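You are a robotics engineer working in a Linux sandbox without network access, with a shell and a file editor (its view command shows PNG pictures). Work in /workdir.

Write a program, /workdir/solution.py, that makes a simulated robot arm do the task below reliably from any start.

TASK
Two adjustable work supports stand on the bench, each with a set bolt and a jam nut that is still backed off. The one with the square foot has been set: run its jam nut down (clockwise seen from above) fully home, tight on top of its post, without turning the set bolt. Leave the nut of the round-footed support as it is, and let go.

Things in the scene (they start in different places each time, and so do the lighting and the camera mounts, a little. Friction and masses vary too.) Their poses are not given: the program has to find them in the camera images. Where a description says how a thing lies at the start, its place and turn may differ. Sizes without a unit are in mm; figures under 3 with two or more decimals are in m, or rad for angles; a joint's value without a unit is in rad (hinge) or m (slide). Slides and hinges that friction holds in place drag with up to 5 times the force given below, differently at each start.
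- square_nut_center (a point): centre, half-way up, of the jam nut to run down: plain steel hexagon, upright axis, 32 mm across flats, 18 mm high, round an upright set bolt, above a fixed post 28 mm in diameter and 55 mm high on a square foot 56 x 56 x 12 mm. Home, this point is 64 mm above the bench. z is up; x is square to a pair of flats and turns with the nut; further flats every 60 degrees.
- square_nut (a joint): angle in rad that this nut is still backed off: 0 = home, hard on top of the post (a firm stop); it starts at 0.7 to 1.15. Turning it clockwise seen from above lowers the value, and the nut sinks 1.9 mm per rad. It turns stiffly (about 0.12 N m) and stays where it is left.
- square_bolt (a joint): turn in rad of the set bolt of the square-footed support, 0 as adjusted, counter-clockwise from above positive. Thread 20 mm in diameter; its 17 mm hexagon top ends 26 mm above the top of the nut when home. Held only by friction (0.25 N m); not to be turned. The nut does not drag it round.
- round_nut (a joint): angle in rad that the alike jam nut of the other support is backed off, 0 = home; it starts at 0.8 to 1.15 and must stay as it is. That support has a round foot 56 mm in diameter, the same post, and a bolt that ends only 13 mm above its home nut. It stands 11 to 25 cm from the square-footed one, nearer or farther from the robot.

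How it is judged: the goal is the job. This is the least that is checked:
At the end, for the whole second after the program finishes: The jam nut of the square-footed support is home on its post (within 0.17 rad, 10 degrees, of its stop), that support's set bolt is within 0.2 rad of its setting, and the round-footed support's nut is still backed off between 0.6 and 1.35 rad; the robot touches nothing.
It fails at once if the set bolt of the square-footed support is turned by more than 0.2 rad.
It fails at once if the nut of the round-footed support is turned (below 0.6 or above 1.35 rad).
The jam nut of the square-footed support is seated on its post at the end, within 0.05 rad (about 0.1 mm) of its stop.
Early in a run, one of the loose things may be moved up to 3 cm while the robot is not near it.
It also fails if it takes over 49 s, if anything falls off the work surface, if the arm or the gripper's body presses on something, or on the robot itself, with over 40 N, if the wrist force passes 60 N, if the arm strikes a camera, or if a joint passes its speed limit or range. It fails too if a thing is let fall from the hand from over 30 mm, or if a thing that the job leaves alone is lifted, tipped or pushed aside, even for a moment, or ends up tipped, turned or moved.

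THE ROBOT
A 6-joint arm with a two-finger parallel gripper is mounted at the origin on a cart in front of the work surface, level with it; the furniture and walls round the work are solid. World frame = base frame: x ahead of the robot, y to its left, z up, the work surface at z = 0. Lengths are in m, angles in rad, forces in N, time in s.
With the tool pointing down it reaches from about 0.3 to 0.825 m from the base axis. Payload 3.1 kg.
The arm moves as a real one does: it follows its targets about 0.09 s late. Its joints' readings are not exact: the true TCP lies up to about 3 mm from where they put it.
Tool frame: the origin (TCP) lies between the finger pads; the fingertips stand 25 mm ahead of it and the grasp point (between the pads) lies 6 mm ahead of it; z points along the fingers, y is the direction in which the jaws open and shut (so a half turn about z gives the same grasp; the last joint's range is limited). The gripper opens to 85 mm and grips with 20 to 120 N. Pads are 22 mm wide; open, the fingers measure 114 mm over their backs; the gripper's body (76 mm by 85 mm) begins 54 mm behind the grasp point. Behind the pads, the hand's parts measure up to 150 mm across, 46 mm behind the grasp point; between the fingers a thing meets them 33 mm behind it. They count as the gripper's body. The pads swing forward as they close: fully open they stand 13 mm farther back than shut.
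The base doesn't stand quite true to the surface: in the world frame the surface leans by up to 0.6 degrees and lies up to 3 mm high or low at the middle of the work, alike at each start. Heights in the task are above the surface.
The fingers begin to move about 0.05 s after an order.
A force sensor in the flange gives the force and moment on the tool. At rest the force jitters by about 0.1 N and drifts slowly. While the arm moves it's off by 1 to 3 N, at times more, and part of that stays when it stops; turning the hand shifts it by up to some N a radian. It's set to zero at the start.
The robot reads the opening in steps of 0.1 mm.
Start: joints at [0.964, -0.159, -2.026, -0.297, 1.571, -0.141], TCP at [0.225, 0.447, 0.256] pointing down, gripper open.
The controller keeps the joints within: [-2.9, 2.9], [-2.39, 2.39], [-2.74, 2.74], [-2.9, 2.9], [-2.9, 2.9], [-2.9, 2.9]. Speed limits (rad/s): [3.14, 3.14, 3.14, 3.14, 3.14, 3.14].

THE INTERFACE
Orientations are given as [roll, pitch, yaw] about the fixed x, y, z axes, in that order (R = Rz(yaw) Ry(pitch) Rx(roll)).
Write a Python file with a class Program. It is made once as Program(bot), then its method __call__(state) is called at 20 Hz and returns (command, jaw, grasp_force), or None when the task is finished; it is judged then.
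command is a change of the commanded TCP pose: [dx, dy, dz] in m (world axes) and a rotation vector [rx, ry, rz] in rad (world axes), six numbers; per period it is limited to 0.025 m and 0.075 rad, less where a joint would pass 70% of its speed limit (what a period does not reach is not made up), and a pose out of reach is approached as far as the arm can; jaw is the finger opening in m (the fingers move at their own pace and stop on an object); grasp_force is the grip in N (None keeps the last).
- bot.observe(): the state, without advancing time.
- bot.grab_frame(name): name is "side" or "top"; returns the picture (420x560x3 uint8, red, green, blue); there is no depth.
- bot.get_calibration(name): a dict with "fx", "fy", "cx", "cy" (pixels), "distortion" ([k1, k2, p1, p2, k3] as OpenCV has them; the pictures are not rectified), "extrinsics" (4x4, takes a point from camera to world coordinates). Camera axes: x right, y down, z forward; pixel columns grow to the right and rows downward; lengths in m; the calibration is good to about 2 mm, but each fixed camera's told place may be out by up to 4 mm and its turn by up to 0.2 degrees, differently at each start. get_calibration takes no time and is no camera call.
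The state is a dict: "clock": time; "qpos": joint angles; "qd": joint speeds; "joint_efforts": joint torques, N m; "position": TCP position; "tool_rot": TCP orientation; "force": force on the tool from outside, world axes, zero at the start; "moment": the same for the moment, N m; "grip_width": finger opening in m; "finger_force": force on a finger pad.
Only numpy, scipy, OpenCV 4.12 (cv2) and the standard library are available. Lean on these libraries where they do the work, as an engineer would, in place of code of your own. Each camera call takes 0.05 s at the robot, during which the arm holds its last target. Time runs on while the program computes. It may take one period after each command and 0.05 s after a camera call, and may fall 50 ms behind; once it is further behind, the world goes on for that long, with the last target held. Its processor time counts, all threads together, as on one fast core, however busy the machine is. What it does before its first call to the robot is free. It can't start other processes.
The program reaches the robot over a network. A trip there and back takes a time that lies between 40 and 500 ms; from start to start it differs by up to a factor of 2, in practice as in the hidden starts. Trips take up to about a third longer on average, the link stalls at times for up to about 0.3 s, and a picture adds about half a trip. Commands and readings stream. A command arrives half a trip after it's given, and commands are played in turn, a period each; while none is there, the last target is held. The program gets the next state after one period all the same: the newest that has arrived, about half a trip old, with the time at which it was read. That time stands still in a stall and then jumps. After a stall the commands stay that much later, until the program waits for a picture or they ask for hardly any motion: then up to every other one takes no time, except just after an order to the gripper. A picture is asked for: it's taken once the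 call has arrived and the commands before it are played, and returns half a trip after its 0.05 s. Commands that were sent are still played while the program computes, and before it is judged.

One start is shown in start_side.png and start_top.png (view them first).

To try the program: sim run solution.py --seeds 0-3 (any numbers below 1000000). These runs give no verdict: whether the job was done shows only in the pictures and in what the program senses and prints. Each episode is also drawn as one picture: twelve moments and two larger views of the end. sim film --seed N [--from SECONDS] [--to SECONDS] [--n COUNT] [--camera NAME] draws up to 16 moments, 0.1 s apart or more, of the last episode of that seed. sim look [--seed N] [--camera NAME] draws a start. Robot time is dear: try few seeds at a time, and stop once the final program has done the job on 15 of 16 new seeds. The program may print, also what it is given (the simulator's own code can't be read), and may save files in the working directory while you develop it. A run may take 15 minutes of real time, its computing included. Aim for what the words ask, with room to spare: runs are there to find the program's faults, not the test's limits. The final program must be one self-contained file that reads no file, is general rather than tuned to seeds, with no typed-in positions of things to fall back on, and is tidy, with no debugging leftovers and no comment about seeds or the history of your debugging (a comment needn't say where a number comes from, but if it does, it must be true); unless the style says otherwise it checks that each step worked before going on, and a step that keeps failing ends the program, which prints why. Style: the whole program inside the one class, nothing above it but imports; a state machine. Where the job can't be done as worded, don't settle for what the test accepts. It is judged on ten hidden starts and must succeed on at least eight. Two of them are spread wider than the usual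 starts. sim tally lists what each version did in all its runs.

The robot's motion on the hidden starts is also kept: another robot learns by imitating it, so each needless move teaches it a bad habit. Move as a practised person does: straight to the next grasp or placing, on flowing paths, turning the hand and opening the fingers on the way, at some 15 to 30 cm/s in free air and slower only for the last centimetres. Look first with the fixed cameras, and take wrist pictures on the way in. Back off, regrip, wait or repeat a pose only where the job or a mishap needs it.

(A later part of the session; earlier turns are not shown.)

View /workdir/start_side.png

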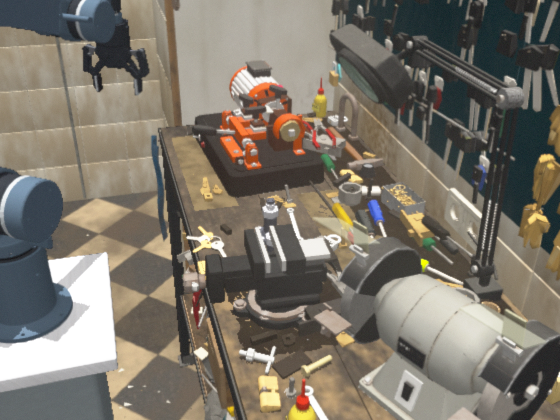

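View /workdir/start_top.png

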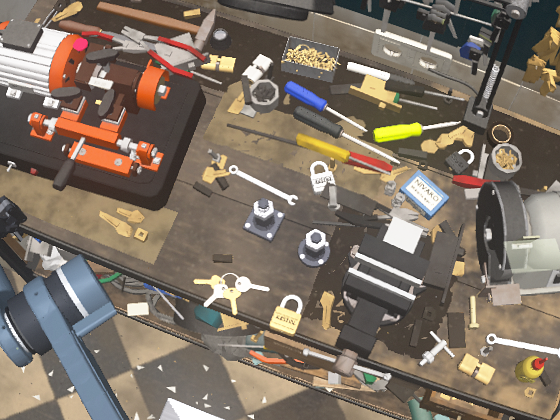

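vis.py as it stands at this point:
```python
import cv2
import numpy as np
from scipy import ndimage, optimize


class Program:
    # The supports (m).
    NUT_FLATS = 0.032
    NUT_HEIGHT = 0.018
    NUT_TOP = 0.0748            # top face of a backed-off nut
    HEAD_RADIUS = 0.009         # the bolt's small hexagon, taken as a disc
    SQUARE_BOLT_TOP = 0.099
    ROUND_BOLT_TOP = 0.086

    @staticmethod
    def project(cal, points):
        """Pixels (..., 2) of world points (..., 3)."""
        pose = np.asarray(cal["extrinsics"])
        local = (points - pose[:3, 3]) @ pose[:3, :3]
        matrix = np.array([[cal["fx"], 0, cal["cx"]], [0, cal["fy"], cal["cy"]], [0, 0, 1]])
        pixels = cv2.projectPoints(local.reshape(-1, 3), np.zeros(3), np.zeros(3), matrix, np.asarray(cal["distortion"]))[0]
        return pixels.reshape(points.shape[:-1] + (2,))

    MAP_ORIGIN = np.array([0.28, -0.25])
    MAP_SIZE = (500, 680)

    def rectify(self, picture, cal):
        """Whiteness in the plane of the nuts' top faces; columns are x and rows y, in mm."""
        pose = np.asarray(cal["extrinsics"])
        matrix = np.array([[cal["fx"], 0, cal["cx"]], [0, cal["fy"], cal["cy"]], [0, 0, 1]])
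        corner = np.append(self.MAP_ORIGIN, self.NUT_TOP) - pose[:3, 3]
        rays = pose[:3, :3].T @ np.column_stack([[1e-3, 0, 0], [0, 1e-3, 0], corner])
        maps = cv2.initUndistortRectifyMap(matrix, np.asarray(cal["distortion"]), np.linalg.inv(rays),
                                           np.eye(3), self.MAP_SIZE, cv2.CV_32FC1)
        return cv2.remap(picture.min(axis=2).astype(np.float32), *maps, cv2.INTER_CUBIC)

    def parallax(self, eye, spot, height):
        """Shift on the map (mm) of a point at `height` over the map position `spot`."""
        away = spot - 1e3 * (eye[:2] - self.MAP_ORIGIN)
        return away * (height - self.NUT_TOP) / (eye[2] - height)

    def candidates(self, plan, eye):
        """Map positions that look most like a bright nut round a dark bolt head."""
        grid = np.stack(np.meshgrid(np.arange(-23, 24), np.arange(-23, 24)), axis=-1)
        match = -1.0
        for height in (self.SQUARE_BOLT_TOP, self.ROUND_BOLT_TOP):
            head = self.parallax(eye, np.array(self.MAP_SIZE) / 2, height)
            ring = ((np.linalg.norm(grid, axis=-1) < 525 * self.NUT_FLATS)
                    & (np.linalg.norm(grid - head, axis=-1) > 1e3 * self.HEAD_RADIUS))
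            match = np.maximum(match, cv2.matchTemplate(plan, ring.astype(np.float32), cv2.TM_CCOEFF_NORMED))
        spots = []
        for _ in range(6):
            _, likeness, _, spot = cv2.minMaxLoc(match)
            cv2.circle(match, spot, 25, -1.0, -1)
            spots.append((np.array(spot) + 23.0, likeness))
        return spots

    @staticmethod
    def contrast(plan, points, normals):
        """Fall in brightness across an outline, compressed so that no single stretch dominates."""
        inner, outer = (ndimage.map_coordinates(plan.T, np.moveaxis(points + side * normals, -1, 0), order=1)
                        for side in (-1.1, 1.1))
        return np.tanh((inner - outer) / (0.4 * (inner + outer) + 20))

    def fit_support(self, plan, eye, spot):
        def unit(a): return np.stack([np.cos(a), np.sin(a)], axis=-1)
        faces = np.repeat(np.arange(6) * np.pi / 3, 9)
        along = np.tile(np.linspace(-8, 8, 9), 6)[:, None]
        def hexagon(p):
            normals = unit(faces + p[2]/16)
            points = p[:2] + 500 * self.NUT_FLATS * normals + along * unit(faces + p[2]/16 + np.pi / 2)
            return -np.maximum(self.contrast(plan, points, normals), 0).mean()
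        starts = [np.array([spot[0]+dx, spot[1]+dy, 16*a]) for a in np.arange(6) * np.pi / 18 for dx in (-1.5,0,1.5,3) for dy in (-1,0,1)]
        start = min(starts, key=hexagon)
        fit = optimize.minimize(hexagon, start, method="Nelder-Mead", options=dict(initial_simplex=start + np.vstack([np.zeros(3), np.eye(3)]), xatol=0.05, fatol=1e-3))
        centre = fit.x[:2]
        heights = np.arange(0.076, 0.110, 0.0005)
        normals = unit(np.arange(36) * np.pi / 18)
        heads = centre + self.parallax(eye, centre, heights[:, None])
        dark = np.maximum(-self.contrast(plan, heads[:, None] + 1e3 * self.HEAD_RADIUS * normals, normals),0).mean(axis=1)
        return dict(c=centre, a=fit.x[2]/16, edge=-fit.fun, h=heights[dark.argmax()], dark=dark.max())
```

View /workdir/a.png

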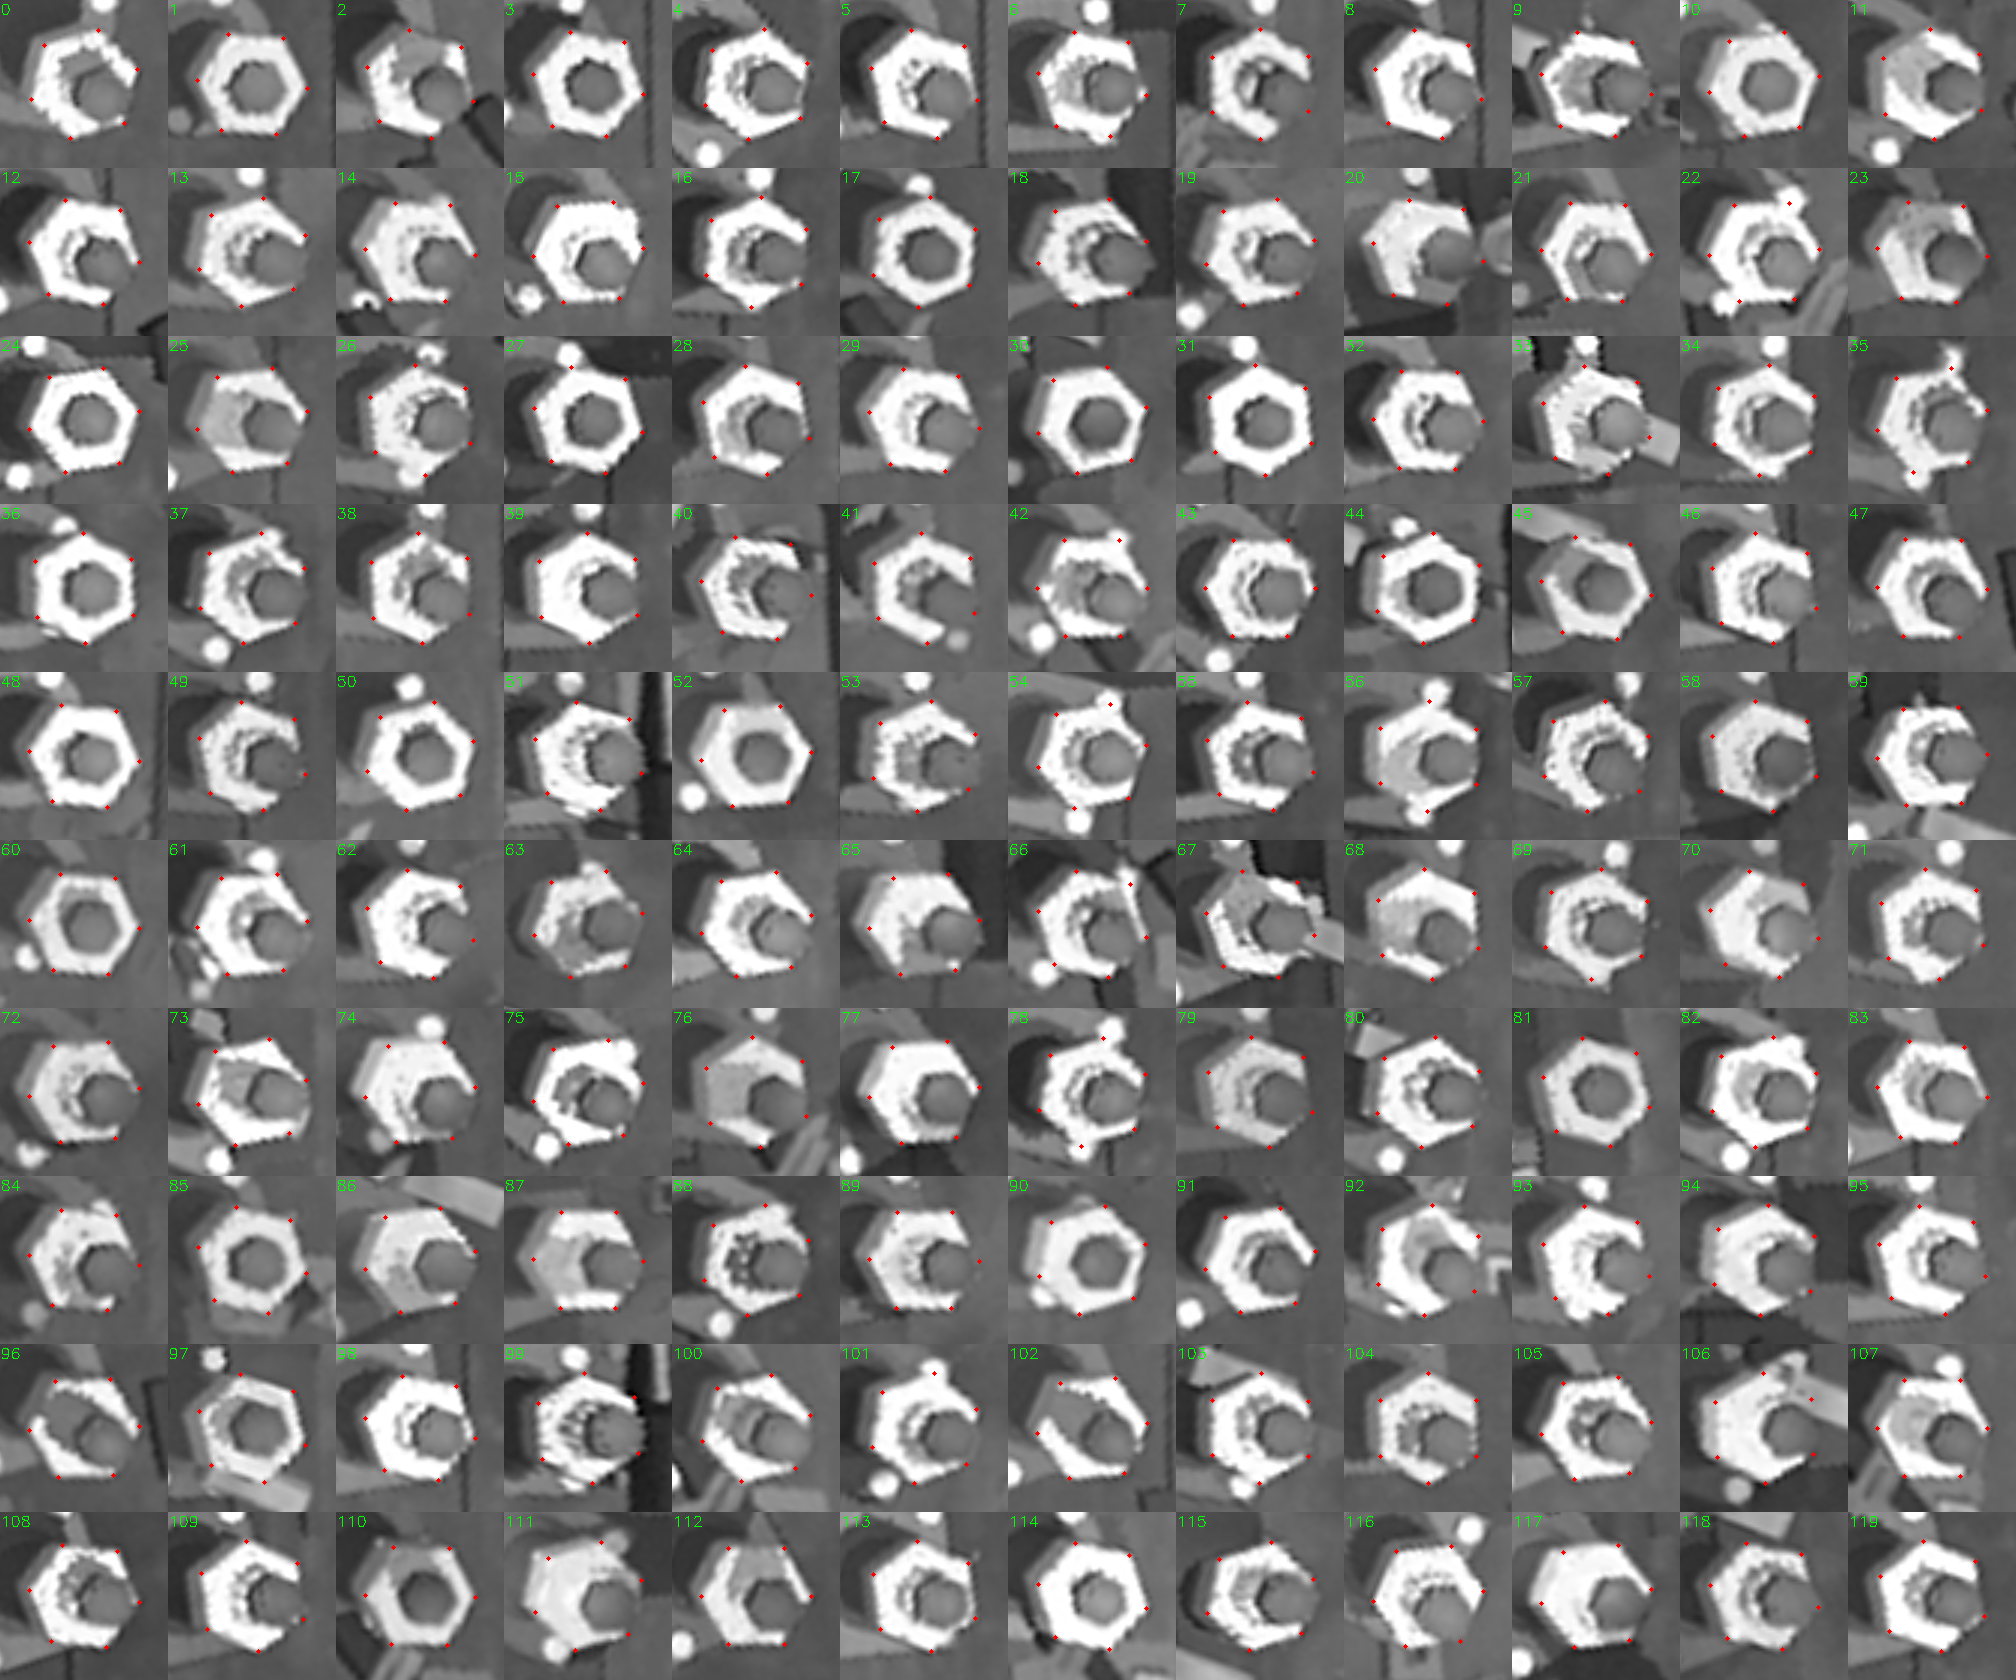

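```bash
cd /workdir; sed -i 's/for _ in range(6):/for _ in range(10):/' vis.py
for i in $(seq 120 239); do p=$(sim look --seed $i --camera top | awk '{print $2}'); mv $p looks/top_$i.png; done; sed -i 's/range(120)/range(240)/' mkset.py; python3 mkset.py
cat > tv.py <<'E'
import pickle,time,cv2,numpy as np
from vis import Program
p=Program();S=pickle.load(open('set.pk','rb'));tiles=[];rows=[]
for i,(im,c) in S.items():
    t=time.process_time();plan=p.rectify(im,c);eye=c['extrinsics'][:3,3]
    F=[dict(p.fit_support(plan,eye,s),l=l,n=n) for n,(s,l) in enumerate(p.candidates(plan,eye))]
    for f in F:f['s']=f['l']*f['edge']*f['dark']*np.exp(-.5*((f['h']-.092)/.005)**2)
    F.sort(key=lambda f:-f['s']);a,b=F[:2]
    txt=' '.join([str(i)]+['| #%d %3.0f %3.0f l%.2f e%.2f d%.2f h%.1f s%.3f'%(f['n'],*(f['c']+1e3*p.MAP_ORIGIN),f['l'],f['edge'],f['dark'],f['h']*1e3,f['s']) for f in (a,b)])
    k=2.5;M=np.array([[k,0,150-k*a['c'][0]],[0,k,120-k*a['c'][1]]]);T=cv2.cvtColor(cv2.warpAffine(plan,M,(230,230)).clip(0,255).astype('u1'),8)
    an=a['a']+np.pi/6+np.arange(6)*np.pi/3
    for x in an:cv2.circle(T,(int(150.5+k*18.5*np.cos(x)),int(120.5+k*18.5*np.sin(x))),2,(0,0,255),-1)
    cv2.putText(T,str(i),(0,14),0,.5,(0,255,0));rows.append((a['s'],b['s'],txt,T,a['n'],a['c']+1e3*p.MAP_ORIGIN))
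rows.sort(key=lambda r:-r[1]);print(*[r[2] for r in rows[:8]],sep='\n');print()
rows.sort(key=lambda r:r[0]);print(*[r[2] for r in rows[:14]],sep='\n');print(np.bincount([r[4] for r in rows]),np.percentile([r[5] for r in rows],[0,2,98,100],axis=0))
tiles=[r[3] for r in rows]
cv2.imwrite('a.png',np.vstack([np.hstack(tiles[i*8:i*8+8]) for i in range(4)]))
E
python3 tv.py
```

View /workdir/a.png

```text
151 | #0 516 203 l0.77 e0.34 d0.45 h95.5 s0.091 | #2 639  -4 l0.68 e0.28 d0.34 h95.0 s0.055
210 | #1 488 148 l0.73 e0.51 d0.55 h93.0 s0.199 | #0 378 278 l0.81 e0.66 d0.69 h82.0 s0.051
12 | #0 486 172 l0.81 e0.58 d0.52 h92.5 s0.243 | #1 386 263 l0.79 e0.69 d0.69 h81.5 s0.042
1 | #1 583 -15 l0.77 e0.52 d0.39 h91.5 s0.156 | #4 756 394 l0.58 e0.25 d0.26 h91.5 s0.038
180 | #0 556  73 l0.81 e0.59 d0.47 h92.0 s0.223 | #6 613 -27 l0.53 e0.36 d0.36 h86.5 s0.038
25 | #0 478 123 l0.82 e0.53 d0.47 h91.5 s0.205 | #4 753 389 l0.58 e0.25 d0.25 h91.0 s0.036
88 | #2 514  79 l0.68 e0.55 d0.42 h91.5 s0.158 | #5 590 -59 l0.56 e0.37 d0.19 h94.0 s0.035
20 | #0 513  15 l0.81 e0.45 d0.36 h92.0 s0.129 | #6 758 387 l0.57 e0.23 d0.25 h91.0 s0.032

154 | #1 530 121 l0.83 e0.54 d0.63 h80.0 s0.016 | #8 525 384 l0.55 e0.32 d0.07 h92.0 s0.011
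146 | #2 577 213 l0.60 e0.39 d0.30 h91.0 s0.069 | #0 509  24 l0.71 e0.68 d0.44 h77.5 s0.003
162 | #2 531 214 l0.66 e0.34 d0.36 h90.0 s0.076 | #9 302 -153 l0.53 e0.26 d0.14 h97.0 s0.012
135 | #2 496 216 l0.60 e0.44 d0.32 h91.5 s0.084 | #0 577 138 l0.74 e0.56 d0.39 h79.5 s0.007
223 | #0 598 150 l0.77 e0.35 d0.34 h92.5 s0.090 | #7 403 -135 l0.54 e0.16 d0.21 h89.0 s0.015
151 | #0 516 203 l0.77 e0.34 d0.45 h95.5 s0.091 | #2 639  -4 l0.68 e0.28 d0.34 h95.0 s0.055
97 | #2 579 137 l0.66 e0.40 d0.38 h90.5 s0.096 | #1 558   2 l0.67 e0.56 d0.51 h79.5 s0.008
215 | #2 587 141 l0.58 e0.45 d0.40 h90.5 s0.100 | #0 512  56 l0.76 e0.66 d0.55 h78.0 s0.005
231 | #0 608  70 l0.81 e0.39 d0.32 h92.0 s0.101 | #1 404 254 l0.80 e0.62 d0.53 h81.5 s0.029
123 | #1 577 209 l0.73 e0.40 d0.35 h91.0 s0.102 | #0 547  90 l0.76 e0.57 d0.56 h79.0 s0.008
235 | #2 557   7 l0.69 e0.44 d0.35 h91.0 s0.105 | #0 470  29 l0.82 e0.65 d0.52 h79.5 s0.012
60 | #2 636  -2 l0.71 e0.45 d0.33 h92.5 s0.105 | #3 535  35 l0.55 e0.40 d0.12 h93.5 s0.024
121 | #2 457 183 l0.68 e0.44 d0.36 h91.0 s0.106 | #9 408 -68 l0.53 e0.18 d0.18 h90.0 s0.015
30 | #1 534 224 l0.72 e0.39 d0.39 h92.5 s0.107 | #6 753 386 l0.55 e0.23 d0.24 h90.0 s0.028
[ 65 132  40   3] [[383.88019735 -34.96271268]
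 [421.76141872  -4.25228239]
 [619.67418083 227.91518489]
 [635.85160665 276.57088712]]
```

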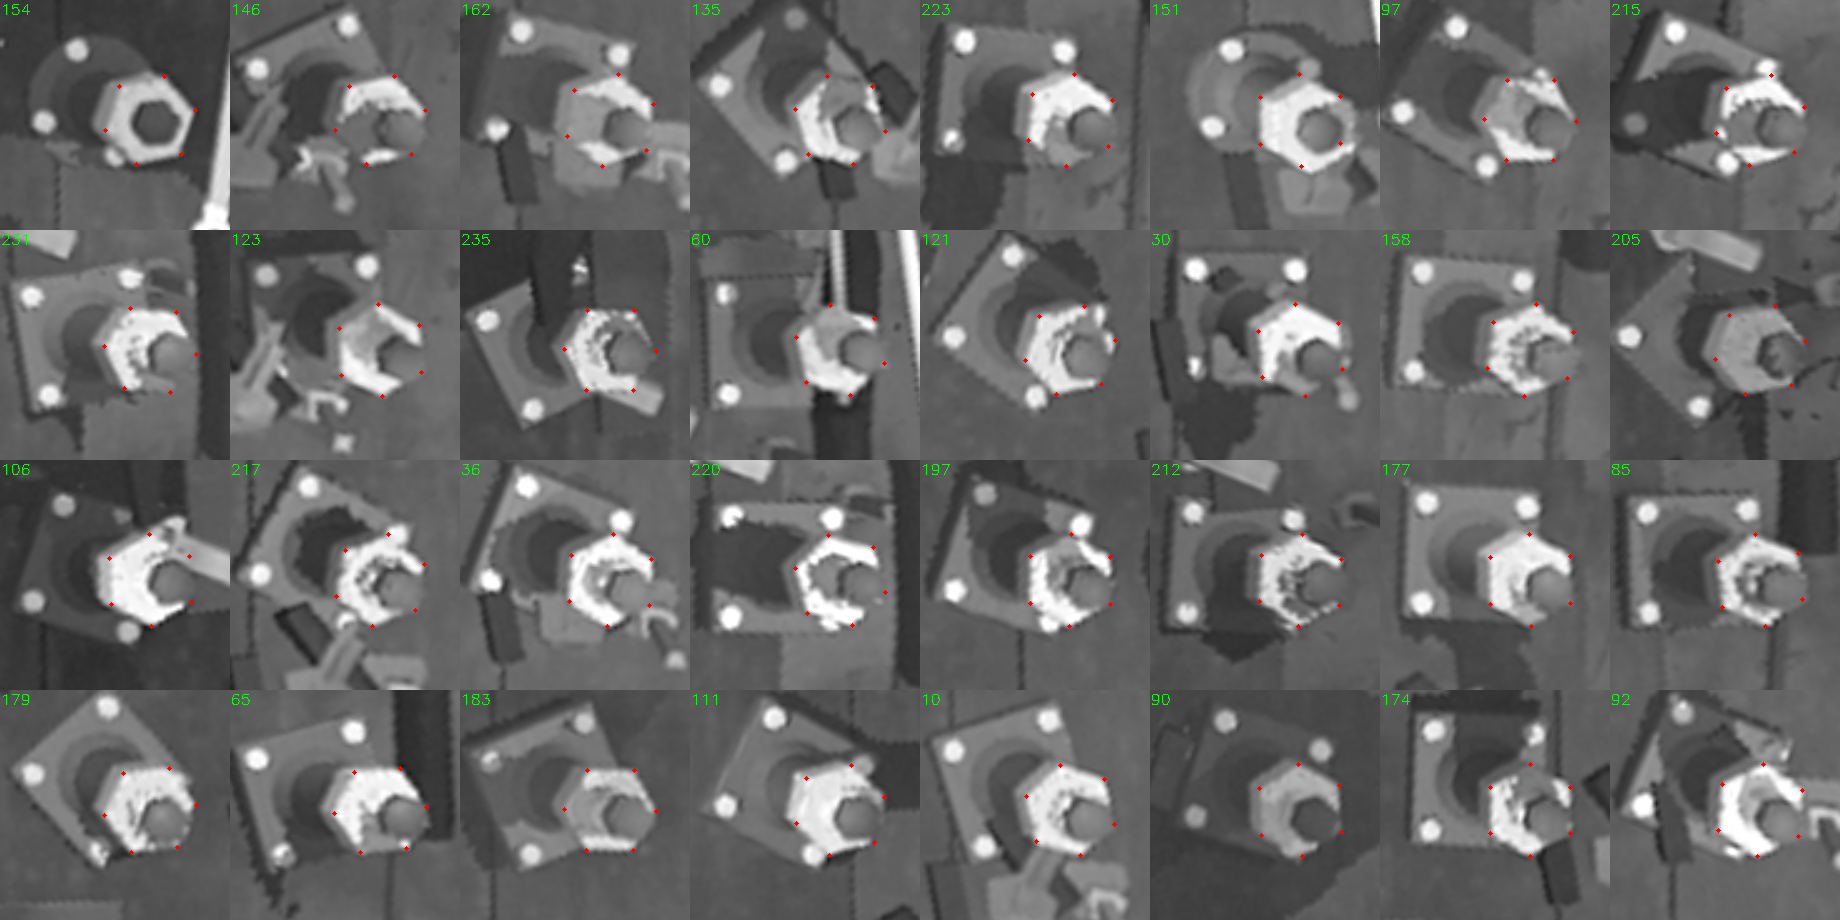

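```bash
cd /workdir; python3 - <<'E'
s=open('vis.py').read()
a=s.index("        def hexagon(p):");b=s.index("        fit = optimize")
s=s[:a]+'''        drop = self.parallax(eye, spot, self.NUT_TOP - self.NUT_HEIGHT)
        def hexagon(p):
            angles = faces + p[..., 2:] / 16
            normals = unit(angles)
            upper = p[..., None, :2] + 16 * normals + along * unit(angles + np.pi / 2)
            flank = np.clip(normals @ drop / 3, 0, 1)
            top = np.maximum(self.contrast(plan, upper, normals), 0)
            bottom = np.maximum(self.contrast(plan, upper + drop, normals), 0)
            return -((1 - 0.3 * flank) * top + 0.7 * flank * bottom).mean(axis=-1)
        starts = np.mgrid[-3:6.1:1.5, -3:3.1:1.5, 0:16*np.pi/3-.1:16*np.pi/24].reshape(3, -1).T + [*spot, 0]
        start = starts[hexagon(starts).argmin()]
'''+s[b:]
open('vis.py','w').write(s)
s=open('tv.py').read()
s=s.replace("    F.sort(key=lambda f:-f['s']);a,b=F[:2]","    F.sort(key=lambda f:-f['s']);a,b=F[:2];r=max([f for f in F[1:] if 95<np.linalg.norm(f['c']-a['c'])<300] or F,key=lambda f:f['l']**2*f['edge']*f['dark']);H.append((a['h'],r['h'],r['l']*r['edge']*r['dark'],np.linalg.norm(r['c']-a['c']),time.process_time()-t))").replace("rows=[]","rows=[];H=[]")+"print(np.percentile(H,[0,1,50,99,100],axis=0).round(4).tolist())\n"
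open('tv.py','w').write(s)
E
python3 tv.py
```

View /workdir/a.png

```text
33 | #1 547  19 l0.73 e0.57 d0.44 h90.5 s0.177 | #3 762 391 l0.57 e0.40 d0.24 h88.5 s0.042
180 | #0 556  73 l0.81 e0.55 d0.47 h91.5 s0.208 | #6 613 -27 l0.53 e0.39 d0.40 h86.0 s0.040
88 | #2 515  79 l0.68 e0.54 d0.42 h91.0 s0.151 | #5 591 -59 l0.56 e0.35 d0.18 h93.5 s0.034
107 | #1 547 200 l0.72 e0.52 d0.53 h91.0 s0.196 | #7 531 397 l0.52 e0.23 d0.27 h92.5 s0.033
86 | #1 550  45 l0.78 e0.52 d0.41 h91.5 s0.165 | #3 604 -18 l0.57 e0.35 d0.27 h87.0 s0.033
12 | #0 486 173 l0.81 e0.61 d0.53 h91.0 s0.252 | #8 531 397 l0.51 e0.22 d0.28 h92.0 s0.032
16 | #0 504  90 l0.78 e0.61 d0.49 h90.5 s0.224 | #6 531 397 l0.52 e0.22 d0.27 h93.0 s0.031
20 | #0 513  15 l0.81 e0.51 d0.36 h91.0 s0.143 | #6 758 387 l0.57 e0.22 d0.25 h90.5 s0.031

151 | #2 639  -4 l0.68 e0.30 d0.34 h95.0 s0.058 | #8 614 -139 l0.55 e0.29 d0.28 h97.0 s0.027
146 | #2 578 214 l0.60 e0.38 d0.30 h90.5 s0.066 | #8 655 371 l0.53 e0.17 d0.19 h101.5 s0.003
162 | #2 532 214 l0.66 e0.39 d0.36 h89.5 s0.081 | #1 525  60 l0.71 e0.59 d0.45 h78.0 s0.004
135 | #2 496 216 l0.60 e0.44 d0.32 h91.0 s0.083 | #9 428  27 l0.53 e0.16 d0.17 h88.5 s0.011
158 | #0 614 147 l0.81 e0.42 d0.31 h90.0 s0.096 | #1 401 254 l0.78 e0.62 d0.54 h79.5 s0.011
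97 | #2 579 137 l0.66 e0.41 d0.38 h90.0 s0.096 | #1 558   2 l0.67 e0.57 d0.51 h78.5 s0.005
215 | #2 588 141 l0.58 e0.45 d0.40 h90.0 s0.098 | #0 513  56 l0.76 e0.69 d0.55 h77.5 s0.004
231 | #0 608  71 l0.81 e0.39 d0.32 h90.5 s0.098 | #1 404 255 l0.80 e0.62 d0.53 h81.0 s0.023
223 | #0 598 150 l0.77 e0.39 d0.33 h91.0 s0.099 | #9 656 375 l0.53 e0.20 d0.19 h88.5 s0.016
85 | #1 620 127 l0.77 e0.49 d0.31 h89.5 s0.103 | #3 603 -37 l0.59 e0.41 d0.59 h80.0 s0.008
235 | #2 557   7 l0.69 e0.45 d0.35 h90.5 s0.105 | #0 470  29 l0.82 e0.65 d0.54 h79.0 s0.010
217 | #2 547 184 l0.70 e0.43 d0.38 h90.0 s0.105 | #0 556  51 l0.78 e0.61 d0.57 h78.5 s0.007
123 | #1 578 210 l0.73 e0.45 d0.35 h90.0 s0.106 | #0 548  90 l0.76 e0.61 d0.57 h78.5 s0.007
220 | #2 605  72 l0.67 e0.43 d0.38 h91.0 s0.107 | #9 596 -58 l0.52 e0.26 d0.14 h84.0 s0.005
[ 65 131  41   3] [[384.09491458 -35.06650933]
 [421.97727506  -4.51525247]
 [621.69564412 228.10231525]
 [638.70296925 276.72516888]]
[[0.089, 0.076, 0.0971, 95.2525, 0.0762], [0.0895, 0.076, 0.1146, 95.6098, 0.0772], [0.091, 0.079, 0.2851, 136.0657, 0.0836], [0.0926, 0.0805, 0.404, 266.976, 0.0926], [0.095, 0.081, 0.4163, 274.4738, 0.1012]]
```

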